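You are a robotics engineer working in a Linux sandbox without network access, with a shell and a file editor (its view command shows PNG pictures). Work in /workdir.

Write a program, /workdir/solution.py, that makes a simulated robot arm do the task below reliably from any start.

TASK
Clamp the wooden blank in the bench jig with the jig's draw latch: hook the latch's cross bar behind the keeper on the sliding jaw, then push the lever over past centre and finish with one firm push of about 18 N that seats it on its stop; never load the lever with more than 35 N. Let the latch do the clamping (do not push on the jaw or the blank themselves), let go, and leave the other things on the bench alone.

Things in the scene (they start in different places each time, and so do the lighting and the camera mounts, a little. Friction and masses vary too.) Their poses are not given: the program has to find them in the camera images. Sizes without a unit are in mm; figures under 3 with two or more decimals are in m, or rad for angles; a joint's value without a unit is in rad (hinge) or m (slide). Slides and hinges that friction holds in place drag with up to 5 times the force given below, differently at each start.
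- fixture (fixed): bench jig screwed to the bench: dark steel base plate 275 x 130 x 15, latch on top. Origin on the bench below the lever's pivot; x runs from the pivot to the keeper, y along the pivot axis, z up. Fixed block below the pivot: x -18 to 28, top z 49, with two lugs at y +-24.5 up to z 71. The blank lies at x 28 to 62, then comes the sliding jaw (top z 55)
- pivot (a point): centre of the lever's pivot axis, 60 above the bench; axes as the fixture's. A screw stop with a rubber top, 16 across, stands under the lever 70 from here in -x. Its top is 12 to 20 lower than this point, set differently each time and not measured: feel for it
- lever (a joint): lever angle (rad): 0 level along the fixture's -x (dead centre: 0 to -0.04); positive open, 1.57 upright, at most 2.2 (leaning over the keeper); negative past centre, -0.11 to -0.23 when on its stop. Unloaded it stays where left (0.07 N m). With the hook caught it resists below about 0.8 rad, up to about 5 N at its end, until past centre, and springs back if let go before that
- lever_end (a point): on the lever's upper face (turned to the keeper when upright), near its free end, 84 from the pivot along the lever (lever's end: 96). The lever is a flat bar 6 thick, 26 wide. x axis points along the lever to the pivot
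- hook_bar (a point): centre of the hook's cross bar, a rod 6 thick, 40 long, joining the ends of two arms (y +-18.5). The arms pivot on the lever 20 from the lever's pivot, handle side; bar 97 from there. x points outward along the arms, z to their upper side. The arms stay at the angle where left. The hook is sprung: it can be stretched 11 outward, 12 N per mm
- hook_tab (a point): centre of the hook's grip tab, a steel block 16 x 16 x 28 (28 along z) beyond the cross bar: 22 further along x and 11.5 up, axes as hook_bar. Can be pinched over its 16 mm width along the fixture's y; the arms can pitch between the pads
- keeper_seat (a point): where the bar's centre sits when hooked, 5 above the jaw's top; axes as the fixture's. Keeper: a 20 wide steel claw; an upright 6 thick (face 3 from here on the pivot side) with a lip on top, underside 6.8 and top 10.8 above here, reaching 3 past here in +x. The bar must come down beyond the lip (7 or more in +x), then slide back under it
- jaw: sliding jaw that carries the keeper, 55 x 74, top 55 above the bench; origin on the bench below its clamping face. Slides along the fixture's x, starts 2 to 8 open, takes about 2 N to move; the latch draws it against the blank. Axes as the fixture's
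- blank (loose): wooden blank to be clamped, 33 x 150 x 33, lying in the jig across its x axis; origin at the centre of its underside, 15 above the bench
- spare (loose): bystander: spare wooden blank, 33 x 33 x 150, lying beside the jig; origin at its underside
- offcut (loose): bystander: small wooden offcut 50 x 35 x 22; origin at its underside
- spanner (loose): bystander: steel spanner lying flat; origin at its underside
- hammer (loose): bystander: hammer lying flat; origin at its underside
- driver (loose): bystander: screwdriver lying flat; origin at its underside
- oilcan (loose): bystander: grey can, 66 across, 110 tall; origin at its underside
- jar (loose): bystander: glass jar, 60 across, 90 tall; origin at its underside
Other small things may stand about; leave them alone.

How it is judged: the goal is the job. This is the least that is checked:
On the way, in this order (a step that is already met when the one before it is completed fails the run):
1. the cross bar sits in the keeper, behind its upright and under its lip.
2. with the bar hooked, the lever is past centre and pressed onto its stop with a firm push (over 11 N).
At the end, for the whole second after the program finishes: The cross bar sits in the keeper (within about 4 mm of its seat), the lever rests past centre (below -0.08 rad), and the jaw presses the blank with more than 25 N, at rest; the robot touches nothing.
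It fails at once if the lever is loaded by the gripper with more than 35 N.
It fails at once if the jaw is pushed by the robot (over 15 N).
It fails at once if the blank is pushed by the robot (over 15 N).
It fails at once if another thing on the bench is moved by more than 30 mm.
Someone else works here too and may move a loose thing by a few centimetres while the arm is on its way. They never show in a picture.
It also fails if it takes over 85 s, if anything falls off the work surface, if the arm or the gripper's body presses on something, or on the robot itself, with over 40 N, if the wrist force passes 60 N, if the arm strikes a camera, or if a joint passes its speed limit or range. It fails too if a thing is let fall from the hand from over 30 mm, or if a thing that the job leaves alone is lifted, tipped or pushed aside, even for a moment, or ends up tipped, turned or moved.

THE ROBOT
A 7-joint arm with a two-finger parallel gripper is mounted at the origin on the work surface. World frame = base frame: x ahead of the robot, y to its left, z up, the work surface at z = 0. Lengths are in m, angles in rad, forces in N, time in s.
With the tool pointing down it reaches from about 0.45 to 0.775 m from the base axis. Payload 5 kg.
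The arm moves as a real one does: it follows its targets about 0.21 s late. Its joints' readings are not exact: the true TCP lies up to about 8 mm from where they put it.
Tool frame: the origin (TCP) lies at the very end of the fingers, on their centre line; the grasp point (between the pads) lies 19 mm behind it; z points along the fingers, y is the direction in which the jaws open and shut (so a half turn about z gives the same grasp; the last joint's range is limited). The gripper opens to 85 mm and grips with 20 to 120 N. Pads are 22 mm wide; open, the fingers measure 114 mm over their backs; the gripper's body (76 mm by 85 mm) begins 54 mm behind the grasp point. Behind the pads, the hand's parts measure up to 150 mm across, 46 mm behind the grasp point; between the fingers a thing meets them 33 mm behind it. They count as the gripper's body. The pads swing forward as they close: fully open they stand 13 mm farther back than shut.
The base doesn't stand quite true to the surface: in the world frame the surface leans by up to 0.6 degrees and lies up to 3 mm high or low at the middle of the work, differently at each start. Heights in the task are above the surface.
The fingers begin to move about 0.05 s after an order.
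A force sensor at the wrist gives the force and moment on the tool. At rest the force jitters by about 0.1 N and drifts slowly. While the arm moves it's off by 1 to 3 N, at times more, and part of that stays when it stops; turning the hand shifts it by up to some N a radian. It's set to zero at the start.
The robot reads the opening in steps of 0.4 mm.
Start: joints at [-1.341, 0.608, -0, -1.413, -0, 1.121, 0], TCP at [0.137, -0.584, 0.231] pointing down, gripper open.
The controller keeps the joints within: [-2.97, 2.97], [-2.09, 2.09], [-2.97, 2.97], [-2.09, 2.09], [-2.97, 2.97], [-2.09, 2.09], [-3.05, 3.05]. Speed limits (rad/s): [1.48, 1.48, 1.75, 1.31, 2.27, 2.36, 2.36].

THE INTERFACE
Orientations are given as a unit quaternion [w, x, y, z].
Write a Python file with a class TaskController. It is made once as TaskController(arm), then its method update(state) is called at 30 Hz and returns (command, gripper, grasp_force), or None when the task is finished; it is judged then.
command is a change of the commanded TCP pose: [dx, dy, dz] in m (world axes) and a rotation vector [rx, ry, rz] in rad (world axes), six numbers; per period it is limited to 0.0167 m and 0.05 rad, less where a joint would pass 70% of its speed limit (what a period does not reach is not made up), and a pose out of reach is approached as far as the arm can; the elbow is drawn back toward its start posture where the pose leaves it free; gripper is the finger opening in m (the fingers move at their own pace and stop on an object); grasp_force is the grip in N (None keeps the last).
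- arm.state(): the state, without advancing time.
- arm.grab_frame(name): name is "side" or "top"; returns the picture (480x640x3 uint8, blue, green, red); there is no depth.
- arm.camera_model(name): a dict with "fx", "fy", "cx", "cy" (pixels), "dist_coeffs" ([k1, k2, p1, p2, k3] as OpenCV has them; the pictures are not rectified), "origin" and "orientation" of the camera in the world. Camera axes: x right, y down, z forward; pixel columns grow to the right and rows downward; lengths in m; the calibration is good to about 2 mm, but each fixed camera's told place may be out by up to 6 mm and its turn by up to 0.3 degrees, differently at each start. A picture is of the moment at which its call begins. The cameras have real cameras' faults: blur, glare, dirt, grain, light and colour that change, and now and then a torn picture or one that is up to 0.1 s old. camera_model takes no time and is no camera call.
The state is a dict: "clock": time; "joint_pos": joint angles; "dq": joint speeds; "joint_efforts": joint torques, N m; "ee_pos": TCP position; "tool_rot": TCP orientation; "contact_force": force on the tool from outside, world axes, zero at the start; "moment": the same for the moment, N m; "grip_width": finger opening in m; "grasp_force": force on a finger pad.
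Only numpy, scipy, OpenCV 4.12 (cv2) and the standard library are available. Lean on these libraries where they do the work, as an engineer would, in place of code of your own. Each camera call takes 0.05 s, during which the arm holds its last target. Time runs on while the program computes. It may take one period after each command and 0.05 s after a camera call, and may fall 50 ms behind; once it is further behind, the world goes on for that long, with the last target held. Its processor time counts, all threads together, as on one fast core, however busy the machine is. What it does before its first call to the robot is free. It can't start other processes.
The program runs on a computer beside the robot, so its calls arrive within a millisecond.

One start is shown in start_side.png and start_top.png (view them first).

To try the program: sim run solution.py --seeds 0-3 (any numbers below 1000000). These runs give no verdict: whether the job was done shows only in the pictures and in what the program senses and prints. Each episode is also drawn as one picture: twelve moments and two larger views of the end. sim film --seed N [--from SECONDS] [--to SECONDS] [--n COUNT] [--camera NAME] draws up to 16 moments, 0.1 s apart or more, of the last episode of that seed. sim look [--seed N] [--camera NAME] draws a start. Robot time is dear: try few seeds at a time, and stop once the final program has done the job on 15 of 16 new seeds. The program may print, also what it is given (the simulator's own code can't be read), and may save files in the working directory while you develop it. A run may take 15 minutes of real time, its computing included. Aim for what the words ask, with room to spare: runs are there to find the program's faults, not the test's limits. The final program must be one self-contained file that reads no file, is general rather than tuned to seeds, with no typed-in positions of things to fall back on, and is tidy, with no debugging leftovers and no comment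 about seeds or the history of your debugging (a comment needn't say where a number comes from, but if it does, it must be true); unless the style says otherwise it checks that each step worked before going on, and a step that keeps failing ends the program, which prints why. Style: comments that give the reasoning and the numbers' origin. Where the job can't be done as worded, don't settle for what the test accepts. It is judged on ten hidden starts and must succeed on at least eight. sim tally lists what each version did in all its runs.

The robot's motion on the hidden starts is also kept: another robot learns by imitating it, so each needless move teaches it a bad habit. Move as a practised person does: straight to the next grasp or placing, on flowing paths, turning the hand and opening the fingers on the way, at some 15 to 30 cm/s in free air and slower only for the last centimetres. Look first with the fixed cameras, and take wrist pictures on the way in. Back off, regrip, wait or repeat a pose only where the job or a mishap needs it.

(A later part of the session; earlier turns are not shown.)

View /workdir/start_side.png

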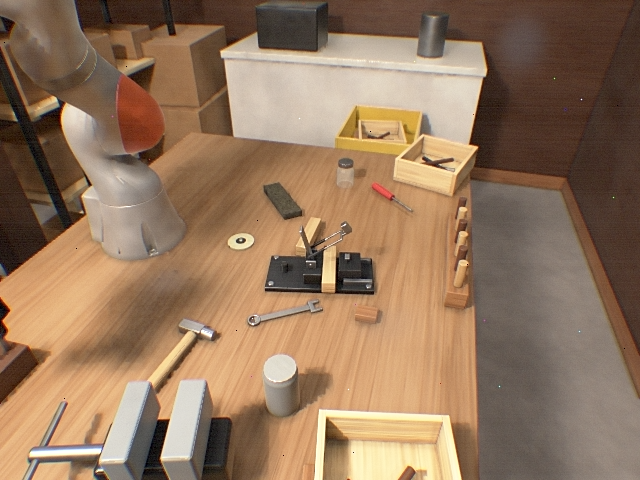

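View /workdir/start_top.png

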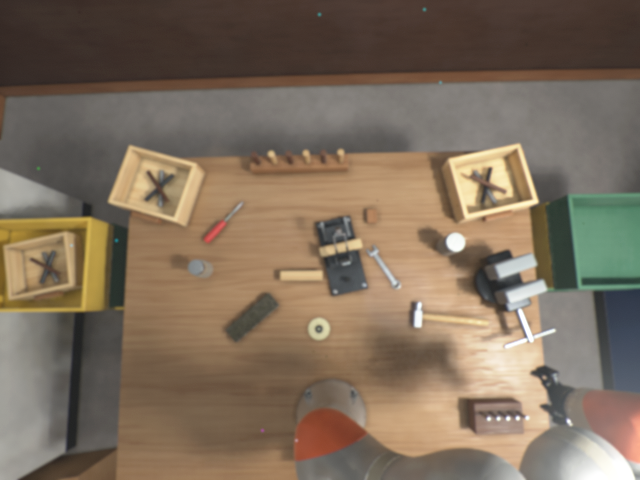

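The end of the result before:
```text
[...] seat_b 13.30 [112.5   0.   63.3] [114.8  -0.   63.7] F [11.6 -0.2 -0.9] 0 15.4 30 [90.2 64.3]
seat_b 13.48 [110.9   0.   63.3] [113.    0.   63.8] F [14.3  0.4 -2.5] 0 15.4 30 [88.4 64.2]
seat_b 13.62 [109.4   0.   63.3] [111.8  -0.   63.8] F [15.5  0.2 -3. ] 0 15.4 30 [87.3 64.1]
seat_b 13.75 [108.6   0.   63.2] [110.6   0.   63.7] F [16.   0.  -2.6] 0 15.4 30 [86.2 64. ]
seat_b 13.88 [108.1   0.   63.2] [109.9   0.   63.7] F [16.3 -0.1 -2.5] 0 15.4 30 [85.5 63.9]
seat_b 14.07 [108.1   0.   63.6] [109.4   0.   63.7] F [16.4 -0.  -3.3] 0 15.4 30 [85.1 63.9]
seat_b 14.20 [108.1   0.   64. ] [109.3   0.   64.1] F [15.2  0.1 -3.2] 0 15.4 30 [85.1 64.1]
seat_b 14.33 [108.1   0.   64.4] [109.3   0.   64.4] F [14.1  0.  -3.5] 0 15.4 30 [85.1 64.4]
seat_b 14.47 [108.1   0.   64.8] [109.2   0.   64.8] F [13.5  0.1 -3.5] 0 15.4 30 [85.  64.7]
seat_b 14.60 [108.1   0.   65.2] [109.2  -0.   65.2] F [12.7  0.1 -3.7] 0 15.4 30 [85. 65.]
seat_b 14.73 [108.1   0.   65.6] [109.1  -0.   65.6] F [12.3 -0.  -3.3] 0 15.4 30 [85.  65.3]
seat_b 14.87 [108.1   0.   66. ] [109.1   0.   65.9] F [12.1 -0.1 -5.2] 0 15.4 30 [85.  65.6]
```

```bash
cd /workdir; sed -n '/^class TaskController/,$p' solution.py; awk 'length>120' solution.py
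```

```bash
cd /workdir; sim run solution.py --seeds 100-107
```

```text
class TaskController:
    """Each step is a generator that yields one command per period."""

    def __init__(self, arm):
        self.arm, self.state = arm, arm.state()
        self.side, self.top = Camera(arm, "side"), Camera(arm, "top")
        self.sent_place = np.array(self.state["ee_pos"], float)
        self.sent_turn = self.turn = rotation(self.state["tool_rot"])
        self.opening = self.state["grip_width"] / MM
        self.zero_force = np.zeros(3)
        self.jig = None        # as the side camera sees it
        self.empty = None      # side view from before the hand came
        self.shift = None      # the arm's reading minus the side camera's, for the same point
        self.place = None      # where the TCP is meant to be
        self.seat = None       # keeper seat's x
        self.angles = None     # lever angle and hook pitch, as last seen
        self.pinch = None      # the point of the hook about which it pitches in the pads
        self.pitch_drag = None  # force it takes to pitch the held hook
        self.steps = self.job()

    def update(self, state):
        self.state = state
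        return next(self.steps, None)

    def job(self):
        try:
            self.find_jig()
        except Mishap as mishap:
            print("Gave up:", mishap)
            return
        for attempt in range(ATTEMPTS):
            try:
                self.find_latch(self.view(3) if attempt else self.empty)
                if not self.hooked():
                    yield from self.reach_tab(watch_fingers=attempt == 0)
                    yield from self.pinch_tab()
                    yield from self.swing_hook()
                    yield from self.land_hook()
                    yield from self.seat_bar()
                yield from self.throw_lever()
                yield from self.press_lever()
                yield from self.lift_clear()
                self.check_clamped()
                print("Clamped.")
                return
            except Mishap as mishap:
                print(f"Attempt {attempt + 1} failed:", mishap)
                yield from self.let_go()
                yield from self.lift_clear()
        print(f"Gave up after {ATTEMPTS} attempts.")

    # -- Sensing and commanding --

    def tcp(self, state=None):
        return self.jig.local(np.asarray((state or self.state)["ee_pos"])) - self.shift

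    def force(self):
        return (self.state["contact_force"] - self.zero_force) @ self.jig.axes

    def view(self, frames=1):
        return SideView(self.side, self.jig, self.side.picture(frames))

    def order(self, place, most_force=np.inf):
        """The command that takes the TCP on to `place` in this period."""
        if np.linalg.norm(self.force()) > most_force:
            raise Mishap(f"the hand met more than {most_force:.0f} N")
        target = self.jig.world(place + self.shift + LEAD * (place - self.place) / DT)
        step = target - self.sent_place
        step *= min(1.0, 0.016 / (np.linalg.norm(step) + 1e-12))  # the interface's limit per period
        twist = (self.turn * self.sent_turn.inv()).as_rotvec()
        self.place, self.sent_place, self.sent_turn = place, self.sent_place + step, self.turn
        return np.r_[step, twist], self.opening * MM, GRIP

    def carry(self, x, z):
        """Move the held tab. The hook cannot move sideways, so the hand yields to any side force."""
        self.shift[1] += np.clip(0.6 * self.force()[1], -5, 5) * DT
        return self.order(np.array([x, 0.0, z]), most_force=45)

    def hooked(self):
        """Whether the bar was last seen in the keeper."""
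        x, _, z = on_hook(BAR, *self.angles)
        return x < self.seat + 1.5 and z < UNDER_LIP

    def held_angles(self, tcp):
        return latch_angles(self.pinch, tcp + PINCH_HEIGHT * UP)

    def bar(self, tcp):
        """Where the cross bar is when the hand that holds the tab is at `tcp`."""
        return on_hook(BAR, *self.held_angles(tcp))

    def hold_at(self, tcp, angles):
        """Note where the pads hold the hook, given the hand's place and the latch's angles."""
        self.pinch = (tcp + PINCH_HEIGHT * UP - on_hook([0, 0, 0], *angles)) @ pitch(angles[1]) * [1, 0, 1]

    def watch_hook(self, lever_range=0.2, hook_range=0.04):
        """The tab creeps in the pads as it pitches: measure the hold anew. Lever angle shows 0.05 rad per mm."""
        for _ in range(3):
            tcp = self.tcp(self.arm.state())
            angles = self.view().held_latch(self.held_angles(tcp), lever_range, hook_range)
            if angles is not None:
                self.angles = angles
                self.hold_at(tcp, angles)
                return
        raise Mishap("the hook is not where the hand should have brought it")

    # -- Steps --

    def find_jig(self):
        for _ in range(ATTEMPTS):
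            above, beside = self.top.picture(3), self.side.picture(3)
            rough, _ = fit_plate(self.top, above, spot_jig(self.top, above))
            self.jig, fitting = fit_plate(self.side, beside, rough)
            if fitting > 0.55:
                break
        else:
            raise Mishap("the jig cannot be made out")
        self.empty = SideView(self.side, self.jig, beside)
        # The top camera counts for more across the bench, where the side one looks at a slant.
        self.shift = screw_offset(self.top, above, self.jig) * [0.5, 0.65, 0]
        self.place = self.tcp()

    def find_latch(self, view):
        self.angles, score = view.free_latch()
        self.seat = view.seat()
        if score < 1.2:
            raise Mishap("the lever and hook cannot be made out")

    def reach_tab(self, watch_fingers):
        """One curve to the tab, ending straight down; on the way in the fingers are measured against the jig."""
        start, goal = self.place, on_hook(TAB, *self.angles) - [CREEP, 0, TIP_DEPTH]
        over = goal + min(150, 0.6 * np.linalg.norm(goal - start)) * UP
        # Bowed away from the base and kept high, for the arm's inner reach and the things on the bench.
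        outward = (self.jig.world((start + goal) / 2) * [1, 1, 0]) @ self.jig.axes
        bow = 0.2 * np.linalg.norm((goal - start)[:2]) * outward / np.linalg.norm(outward)
        lead_in = (2 * start + over) / 3 + bow
        lead_in[2] = max(start[2], over[2])
        path = bezier(start, lead_in, over, over, goal + 0.7 * (over - goal), goal)
        first_turn, first_opening = self.turn, self.opening
        twist = (Rotation.from_matrix(self.jig.axes * [1, -1, -1]) * first_turn.inv()).as_rotvec()
        # Below about 50 the near finger would begin to cover the tab in the picture.
        heights = [90, 78, 66, 56] if watch_fingers else []
        offsets, pending = [], np.zeros(3)
        for place, share in pace(path, easing(path, 280, 15, 2.0), accel=450):
            blend = 0.5 - 0.5 * np.cos(np.pi * min(1.0, share / 0.8))
            self.turn = Rotation.from_rotvec(blend * twist) * first_turn
            self.opening = first_opening + blend * (OPENING - first_opening)
            if heights and np.linalg.norm(self.tcp() - goal) < heights[0]:
                heights.pop(0)
                tcp = self.tcp(self.arm.state())
                offset = self.view().finger_offset(self.empty, tcp)
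                if offset is not None:
                    offsets.append(offset)
                if not heights and len(offsets) > 1:
                    # A stale picture shows the hand too high; the second lowest also survives a torn one.
                    pending = sorted(offsets, key=lambda o: o[2])[len(offsets) > 2]
            self.shift -= 0.2 * pending
            pending = 0.8 * pending
            yield self.order(place, most_force=20)

    def pinch_tab(self):
        """Close gently and give way to the finger that touches first, until the tab is centred.

        The picture left only the error along its line of sight, so that is the way to give."""
        sight = self.place - self.jig.local(self.side.origin)
        resting = []
        for _ in range(6):
            self.opening -= 1.0
            resting.append(self.state["contact_force"])
            yield self.order(self.place)
        self.zero_force = np.mean(resting[-3:], axis=0)
        for _ in range(75):
            side_force = self.force()[1]
            self.opening = max(0.0, self.opening - (0.5 if abs(side_force) > 2 else 1.2))
            self.shift += np.clip(2.5 * side_force, -15, 15) * DT * sight / sight[1]
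            yield self.order(self.place, most_force=35)
            if self.state["grasp_force"] > 0.7 * GRIP and abs(side_force) < 3:
                break
        self.opening = 0.0
        if not 13 < self.state["grip_width"] / MM < 19:
            raise Mishap("the fingers did not close on the 16 mm tab")
        self.hold_at(self.place, self.angles)

    def swing_hook(self):
        """Swing lever and hook forward together until the bar is beyond the lip and 6 above its top."""
        # After a mishap the hook may stand steep, and creep more on its way down,
        # or lie low, and must not rise into the lip.
        height = min(80 + 10 * max(0.0, self.angles[1] - 0.8), on_hook(BAR, *self.angles)[2] + 2)
        goal = latch_angles(BAR, np.array([self.seat + LANDING, 0, height]))
        path = np.array([on_hook(self.pinch, *angles) for angles in np.linspace(self.angles, goal, 60)])
        path -= PINCH_HEIGHT * UP
        for (x, _, z), _ in pace(path, easing(path, 120, 18, 5.0), accel=400):
            yield self.carry(x, z)
        self.watch_hook(lever_range=0.35, hook_range=0.09)

    def lift_force(self):
        """Force across the hook, upward: the lever's drag acts along the hook and drops out."""
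        return self.force() @ pitch(self.held_angles(self.tcp())[1])[:, 2]

    def land_hook(self):
        """Lower the hook beyond the lip until it touches the jaw, with the bar near the seat's height."""
        lifts, watched = [], False
        for _ in range(180):
            x, _, z = self.bar(self.place)
            if z < 67.5 and not watched:
                self.watch_hook()
                watched = True
            short = self.seat + LANDING - x
            # 3.5 mm/s for the last millimetres keeps the touch under 10 N.
            sink = 0.0 if short > 2.5 and z < 77 else np.clip(4.5 * (z - 63.8), 3.5, 25)
            yield self.carry(self.place[0] + np.clip(5 * short, -20, 20) * DT, self.place[2] - sink * DT)
            lifts.append(self.lift_force())
            if len(lifts) > 8 and lifts[-1] - np.median(lifts[-9:-2]) > (2.5 if z < UNDER_LIP else 7):
                break
            if z < 54:
                raise Mishap("the hook never touched the jaw")
        self.place[2] = self.tcp()[2]
        self.pitch_drag = abs(np.median(lifts[-15:-2]))
        if self.bar(self.tcp())[2] > UNDER_LIP:
            raise Mishap("the hook came down on the keeper, not beyond it")

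    def seat_bar(self):
        """Slide the bar under the lip and make sure by feel that it is there."""
        for _ in range(2):
            yield from self.slide_to_keeper()
            if (yield from self.feel_lip()):
                return
            self.seat = SHUT_SEAT + 1  # a free-running jaw has gone along under the tab
        raise Mishap("there is no lip above the bar")

    def feel_lip(self):
        """Ease the bar up: the lip stops it within about 2. If nothing does, put it back."""
        low = self.place[2]
        while self.place[2] < low + 4:
            yield self.carry(self.place[0], self.place[2] + 3 * DT)
            if self.lift_force() < -self.pitch_drag - 3:
                return True
        while self.place[2] > low:
            yield self.carry(self.place[0], self.place[2] - 5 * DT)
        return False

    def slide_to_keeper(self):
        """Slide the bar back to the keeper's upright, riding lightly on the jaw.

        It stops 1.5 past the seat to be sure of the upright; closing the jaw is left to the latch."""
        goal = max(self.seat - 1.5, SHUT_SEAT + 1)
        checks, start = [self.seat + 4, goal + 0.5], self.tcp()[0]
        drag = None  # the lever's: up to 20 N, and steady after 3 of travel
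        for _ in range(180):
            x = self.bar(self.tcp())[0]
            if drag is None and self.tcp()[0] < start - 3:
                drag = self.force()[0]
            if self.force()[0] > (drag or 20) + 14:  # more than the jaw's 10 N of drag: blocked
                self.place[0] = self.tcp()[0]
                yield self.carry(*self.place[::2])
                self.watch_hook()
                break
            if x < checks[0]:
                self.watch_hook(lever_range=0.2 if len(checks) > 1 else 0.12)
                if len(checks) > 1:
                    checks.pop(0)
                elif on_hook(BAR, *self.angles)[0] < goal + 1:
                    break
            back = np.clip(4 * (x - goal), 4, 12)
            # The tab's sloping underside rides up the jaw's edge for the first part of the way.
            ride = 0.1 * back if x > self.seat + 4 else 0.0
            rise = ride + np.clip(0.2 * (self.lift_force() - 1.5), -2, 3)
            yield self.carry(self.place[0] - back * DT, self.place[2] + rise * DT)
        if not self.hooked():
            raise Mishap("the bar did not reach the keeper's upright")

    def let_go(self):
        """Take the load off the hand and open the fingers just clear of the tab."""
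        self.place = self.tcp()
        self.opening = 34.0
        for _ in range(5):
            yield self.order(self.place)

    def throw_lever(self):
        """Leave the tab, meet the lever square on and follow its arc to just short of the highest stop."""
        yield from self.let_go()
        lever = self.angles[0]
        # The shut tips push with their leading edge, 83 to 93 out along the lever's upper face.
        arc = np.array([on_lever([radius, 0, -3], angle) + [PAD_HALF, 0, 0]
                        for radius, angle in np.linspace([83, lever + 0.08], [93, -0.04], 80)])
        face = np.array([np.sin(lever), 0, np.cos(lever)])
        hop = bezier(self.place, self.place + 75 * UP, arc[0] + 55 * face, arc[0])[:-1]
        limits = np.r_[np.full(len(hop), 190), easing(arc, 70, 6, 4.0)]
        for place, _ in pace(np.vstack([hop, arc]), limits):
            if self.tcp()[2] > 95:  # above the tab
                self.opening = 0.0
            yield self.order(place, most_force=25)

    def press_lever(self):
        """Feel down for the stop and build up one push on it."""
        firm = 0
        for _ in range(240):
            push = self.force()[2]
            sink = np.clip(0.28 * (SEAT_FORCE - push), -4, 4.5)
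            yield self.order(self.place - sink * DT * UP, most_force=30)
            firm += push > SEAT_FORCE - 1.5
            if firm >= 8 or self.place[2] < 35:
                break
        # On the stop the lever's face under the tips is 46 to 55 high; at dead centre it is 63.
        if firm < 8 or self.tcp()[2] > 59:
            raise Mishap("the lever did not seat on its stop")

    def lift_clear(self):
        """Straight up, far enough for the side camera to see the latch."""
        if self.place[2] < 200:
            path = np.linspace(self.place, self.place + 75 * UP, 60)
            for place, _ in pace(path, easing(path, 180, 10, 8.0)):
                yield self.order(place)
        for _ in range(3):
            yield self.order(self.place)

    def check_clamped(self):
        """A hook that slipped out would have risen with the lever, and a lever short of centre sprung back."""
        self.angles, _ = self.view(3).free_latch()
        if not self.hooked():
            raise Mishap("the hook slipped out of the keeper")
        if self.angles[0] > -0.06:  # between dead centre and the highest stop
            raise Mishap("the lever did not stay past centre")
```

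```text
seed 100: ran (17.91 s, 0.62 s of it while the program computed)
  peaks (forces smoothed over 0.04 s; joint_speed as a share of its limit): {'wrist_N': 17.84, 'joint_speed': 0.5}
  printed:
    Clamped.
seed 101: ran (19.27 s, 0.49 s of it while the program computed)
  peaks (forces smoothed over 0.04 s; joint_speed as a share of its limit): {'wrist_N': 19.42, 'joint_speed': 0.56}
  printed:
    Clamped.
seed 102: ran (19.07 s, 0.59 s of it while the program computed)
  peaks (forces smoothed over 0.04 s; joint_speed as a share of its limit): {'wrist_N': 18.19, 'joint_speed': 0.48}
  printed:
    Clamped.
seed 103: ran (20.65 s, 0.43 s of it while the program computed)
  peaks (forces smoothed over 0.04 s; joint_speed as a share of its limit): {'wrist_N': 18.02, 'joint_speed': 0.45}
  printed:
    Clamped.
seed 104: ran (20.26 s, 0.51 s of it while the program computed)
  peaks (forces smoothed over 0.04 s; joint_speed as a share of its limit): {'wrist_N': 20.43, 'joint_speed': 0.5}
  printed:
    Clamped.
seed 105: ran (19.43 s, 0.53 s of it while the program computed)
  peaks (forces smoothed over 0.04 s; joint_speed as a share of its limit): {'wrist_N': 21.31, 'joint_speed': 0.54}
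  printed:
    Clamped.
seed 106: ran (20.11 s, 0.53 s of it while the program computed)
  peaks (forces smoothed over 0.04 s; joint_speed as a share of its limit): {'wrist_N': 18.15, 'joint_speed': 0.58}
  printed:
    Clamped.
seed 107: ran (20.8 s, 0.98 s of it while the program computed)
  peaks (forces smoothed over 0.04 s; joint_speed as a share of its limit): {'wrist_N': 18.03, 'joint_speed': 0.52}
  printed:
    Clamped.
seed 100 drawn, picture: /workdir/pics/film_36_100.png
seed 101 drawn, picture: /workdir/pics/film_36_101.png
seed 102 drawn, picture: /workdir/pics/film_36_102.png
seed 103 drawn, picture: /workdir/pics/film_36_103.png
seed 104 drawn, picture: /workdir/pics/film_36_104.png
seed 105 drawn, picture: /workdir/pics/film_36_105.png
seed 106 drawn, picture: /workdir/pics/film_36_106.png
seed 107 drawn, picture: /workdir/pics/film_36_107.png
8 run
```

```bash
cd /workdir; sim run solution.py --seeds 108-115 | grep -v drawn; python3 -c "
import cv2,glob,numpy as np
T=[]
for s in range(100,116):
    im=cv2.imread(glob.glob('pics/film_*_%d.png'%s)[0])[675:,600:][175:325,230:430].astype(float)
    im=cv2.resize((255*np.clip(im/np.percentile(im,99),0,1)**.75).astype(np.uint8),(480,360),interpolation=cv2.INTER_CUBIC)
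    cv2.putText(im,str(s),(5,25),0,.8,(0,255,0),2);T.append(im)
cv2.imwrite('dev/z.png',np.vstack([np.hstack(T[i:i+4]) for i in range(0,16,4)]))"; sim tally
```

View /workdir/dev/z.png

```text
seed 108: ran (19.28 s, 0.57 s of it while the program computed)
  peaks (forces smoothed over 0.04 s; joint_speed as a share of its limit): {'wrist_N': 21.75, 'joint_speed': 0.53}
  printed:
    Clamped.
seed 109: ran (19.47 s, 0.42 s of it while the program computed)
  peaks (forces smoothed over 0.04 s; joint_speed as a share of its limit): {'wrist_N': 17.92, 'joint_speed': 0.51}
  printed:
    Clamped.
seed 110: ran (20.07 s, 0.82 s of it while the program computed)
  peaks (forces smoothed over 0.04 s; joint_speed as a share of its limit): {'wrist_N': 17.78, 'joint_speed': 0.57}
  printed:
    Clamped.
seed 111: ran (19.74 s, 0.36 s of it while the program computed)
  peaks (forces smoothed over 0.04 s; joint_speed as a share of its limit): {'wrist_N': 18.26, 'joint_speed': 0.5}
  printed:
    Clamped.
seed 112: ran (19.49 s, 0.56 s of it while the program computed)
  peaks (forces smoothed over 0.04 s; joint_speed as a share of its limit): {'wrist_N': 17.72, 'joint_speed': 0.43}
  printed:
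    Clamped.
seed 113: ran (19.63 s, 0.48 s of it while the program computed)
  peaks (forces smoothed over 0.04 s; joint_speed as a share of its limit): {'wrist_N': 22.71, 'joint_speed': 0.48}
  printed:
    Clamped.
seed 114: ran (19.77 s, 0.56 s of it while the program computed)
  peaks (forces smoothed over 0.04 s; joint_speed as a share of its limit): {'wrist_N': 18.01, 'joint_speed': 0.51}
  printed:
    Clamped.
seed 115: ran (18.12 s, 0.51 s of it while the program computed)
  peaks (forces smoothed over 0.04 s; joint_speed as a share of its limit): {'wrist_N': 22.23, 'joint_speed': 0.52}
  printed:
    Clamped.
8 run
version 1, dev/grab.py: 2 runs, on seeds 0-1; peak wrist force 0 N, highest fall 0 mm, largest shift of a thing to be left alone 0 mm
version 2, dev/grab.py: 14 runs, on seeds 2-15; peak wrist force 0 N, highest fall 0 mm, largest shift of a thing to be left alone 0 mm
version 3, dev/exp1.py: 1 runs, on seeds 9; peak wrist force 34 N, highest fall 0 mm, largest shift of a thing to be left alone 0 mm
version 4, dev/logged.py: 1 runs, on seeds 9; peak wrist force 18 N, highest fall 0 mm, largest shift of a thing to be left alone 0 mm
version 5, dev/logged.py: 4 runs, on seeds 1-2,11,13; peak wrist force 18 N, highest fall 0 mm, largest shift of a thing to be left alone 0 mm
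version 6, dev/fault1.py: 1 runs, on seeds 3; peak wrist force 19 N, highest fall 0 mm, largest shift of a thing to be left alone 0 mm
version 7, dev/fault2.py: 1 runs, on seeds 5; peak wrist force 27 N, highest fall 0 mm, largest shift of a thing to be left alone 0 mm
version 8, dev/fault1.py: 1 runs, on seeds 3; peak wrist force 49 N, highest fall 0 mm, largest shift of a thing to be left alone 0 mm
version 9, dev/fault3.py: 1 runs, on seeds 6; peak wrist force 13 N, highest fall 0 mm, largest shift of a thing to be left alone 0 mm
version 10, dev/logged.py: 1 runs, on seeds 8; peak wrist force 18 N, highest fall 0 mm, largest shift of a thing to be left alone 0 mm
version 11, dev/fault3.py: 1 runs, on seeds 6; peak wrist force 18 N, highest fall 0 mm, largest shift of a thing to be left alone 0 mm
version 12, solution.py as it stands: 16 runs, on seeds 100-115; peak wrist force 23 N, highest fall 0 mm, largest shift of a thing to be left alone 0 mm
```

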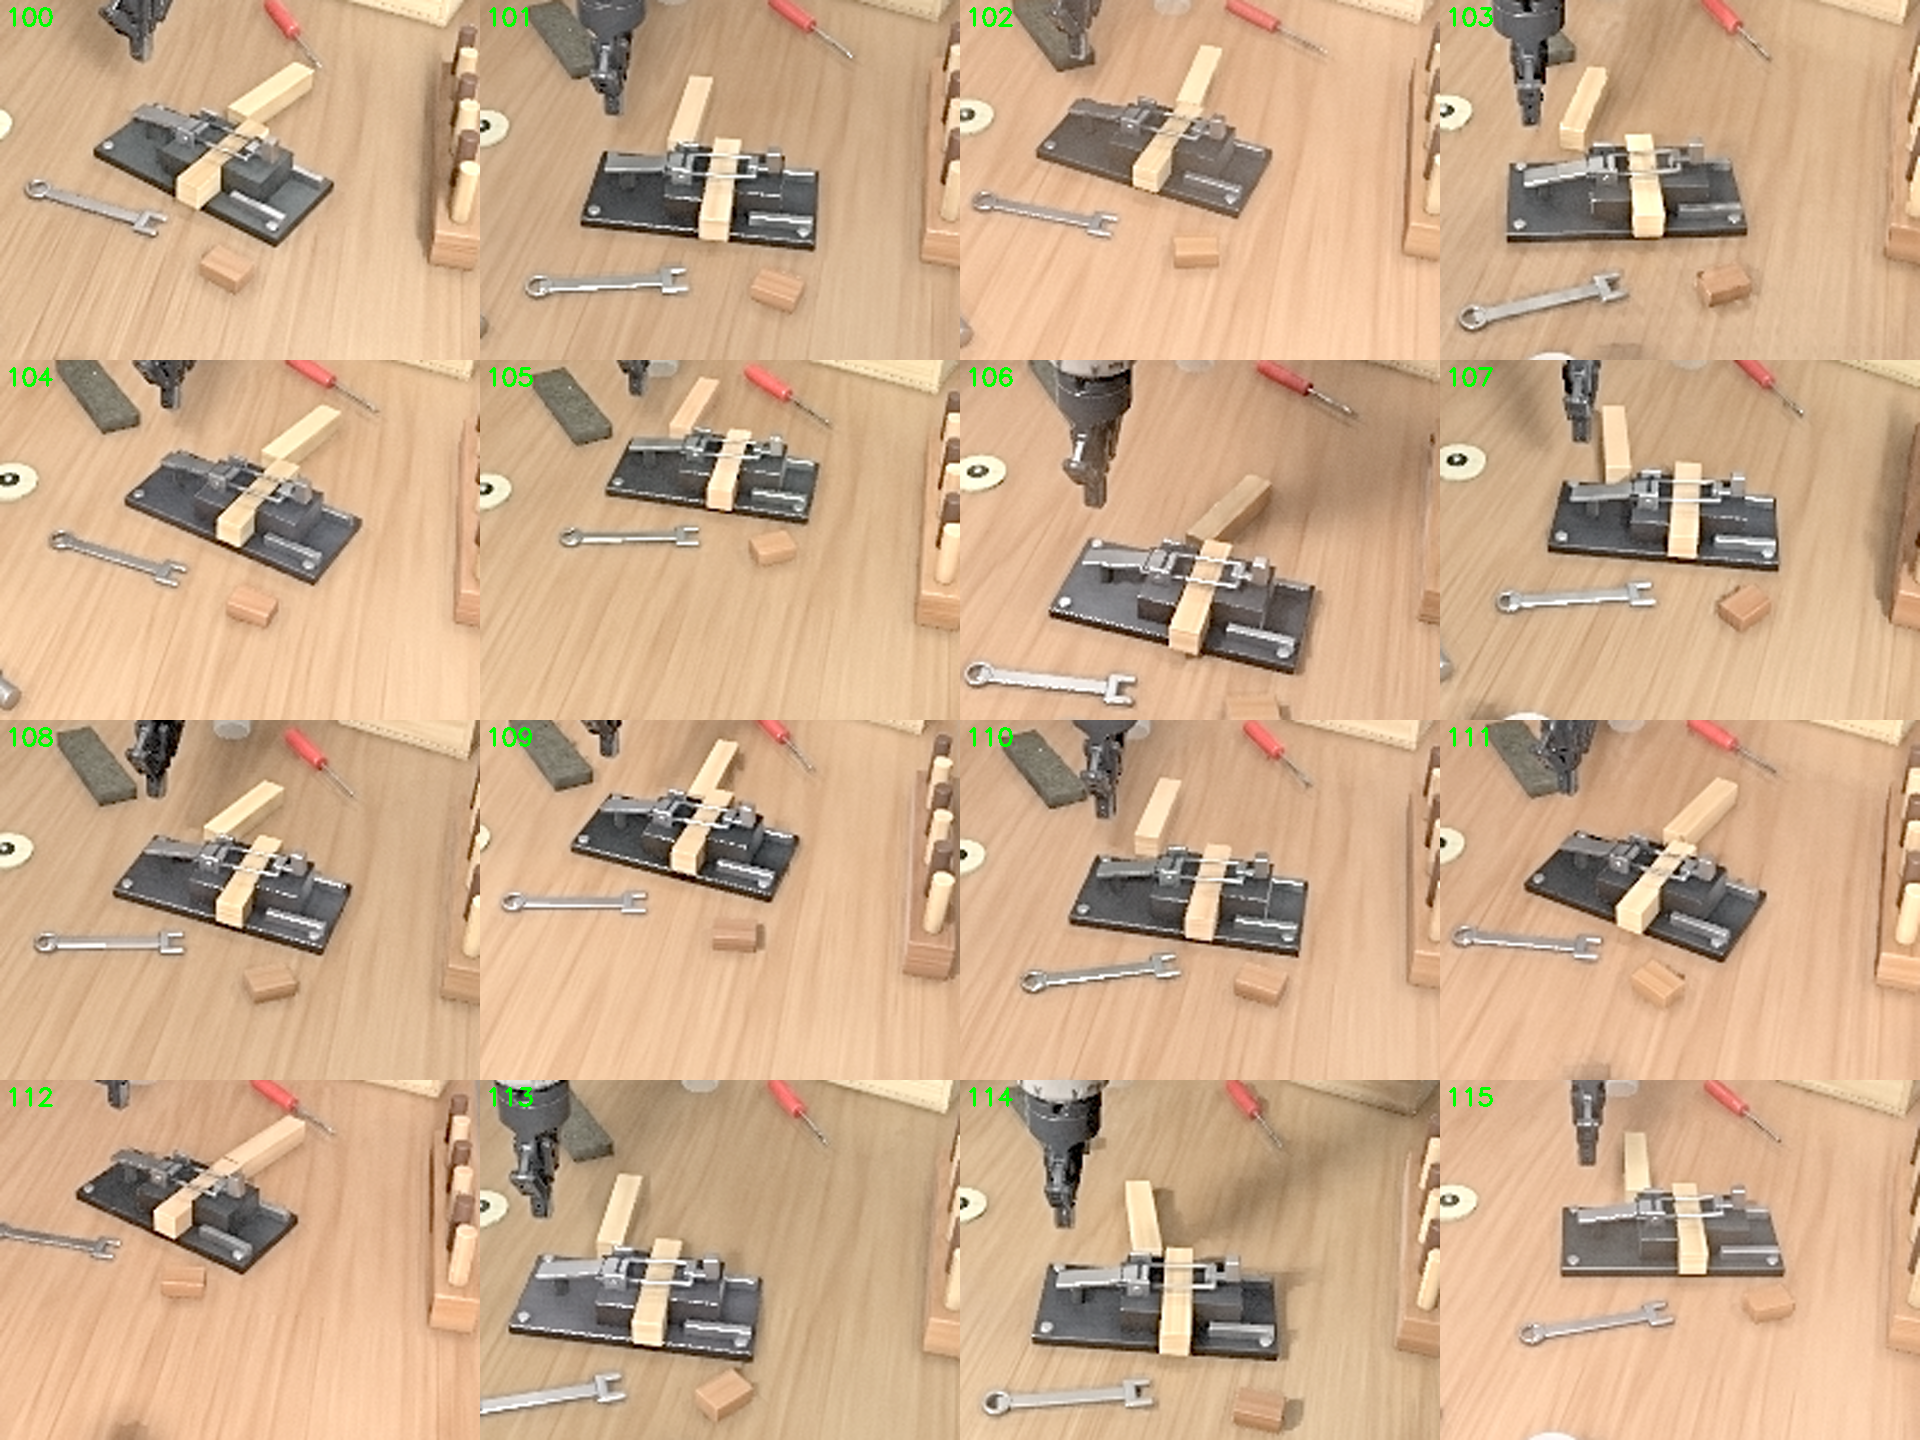

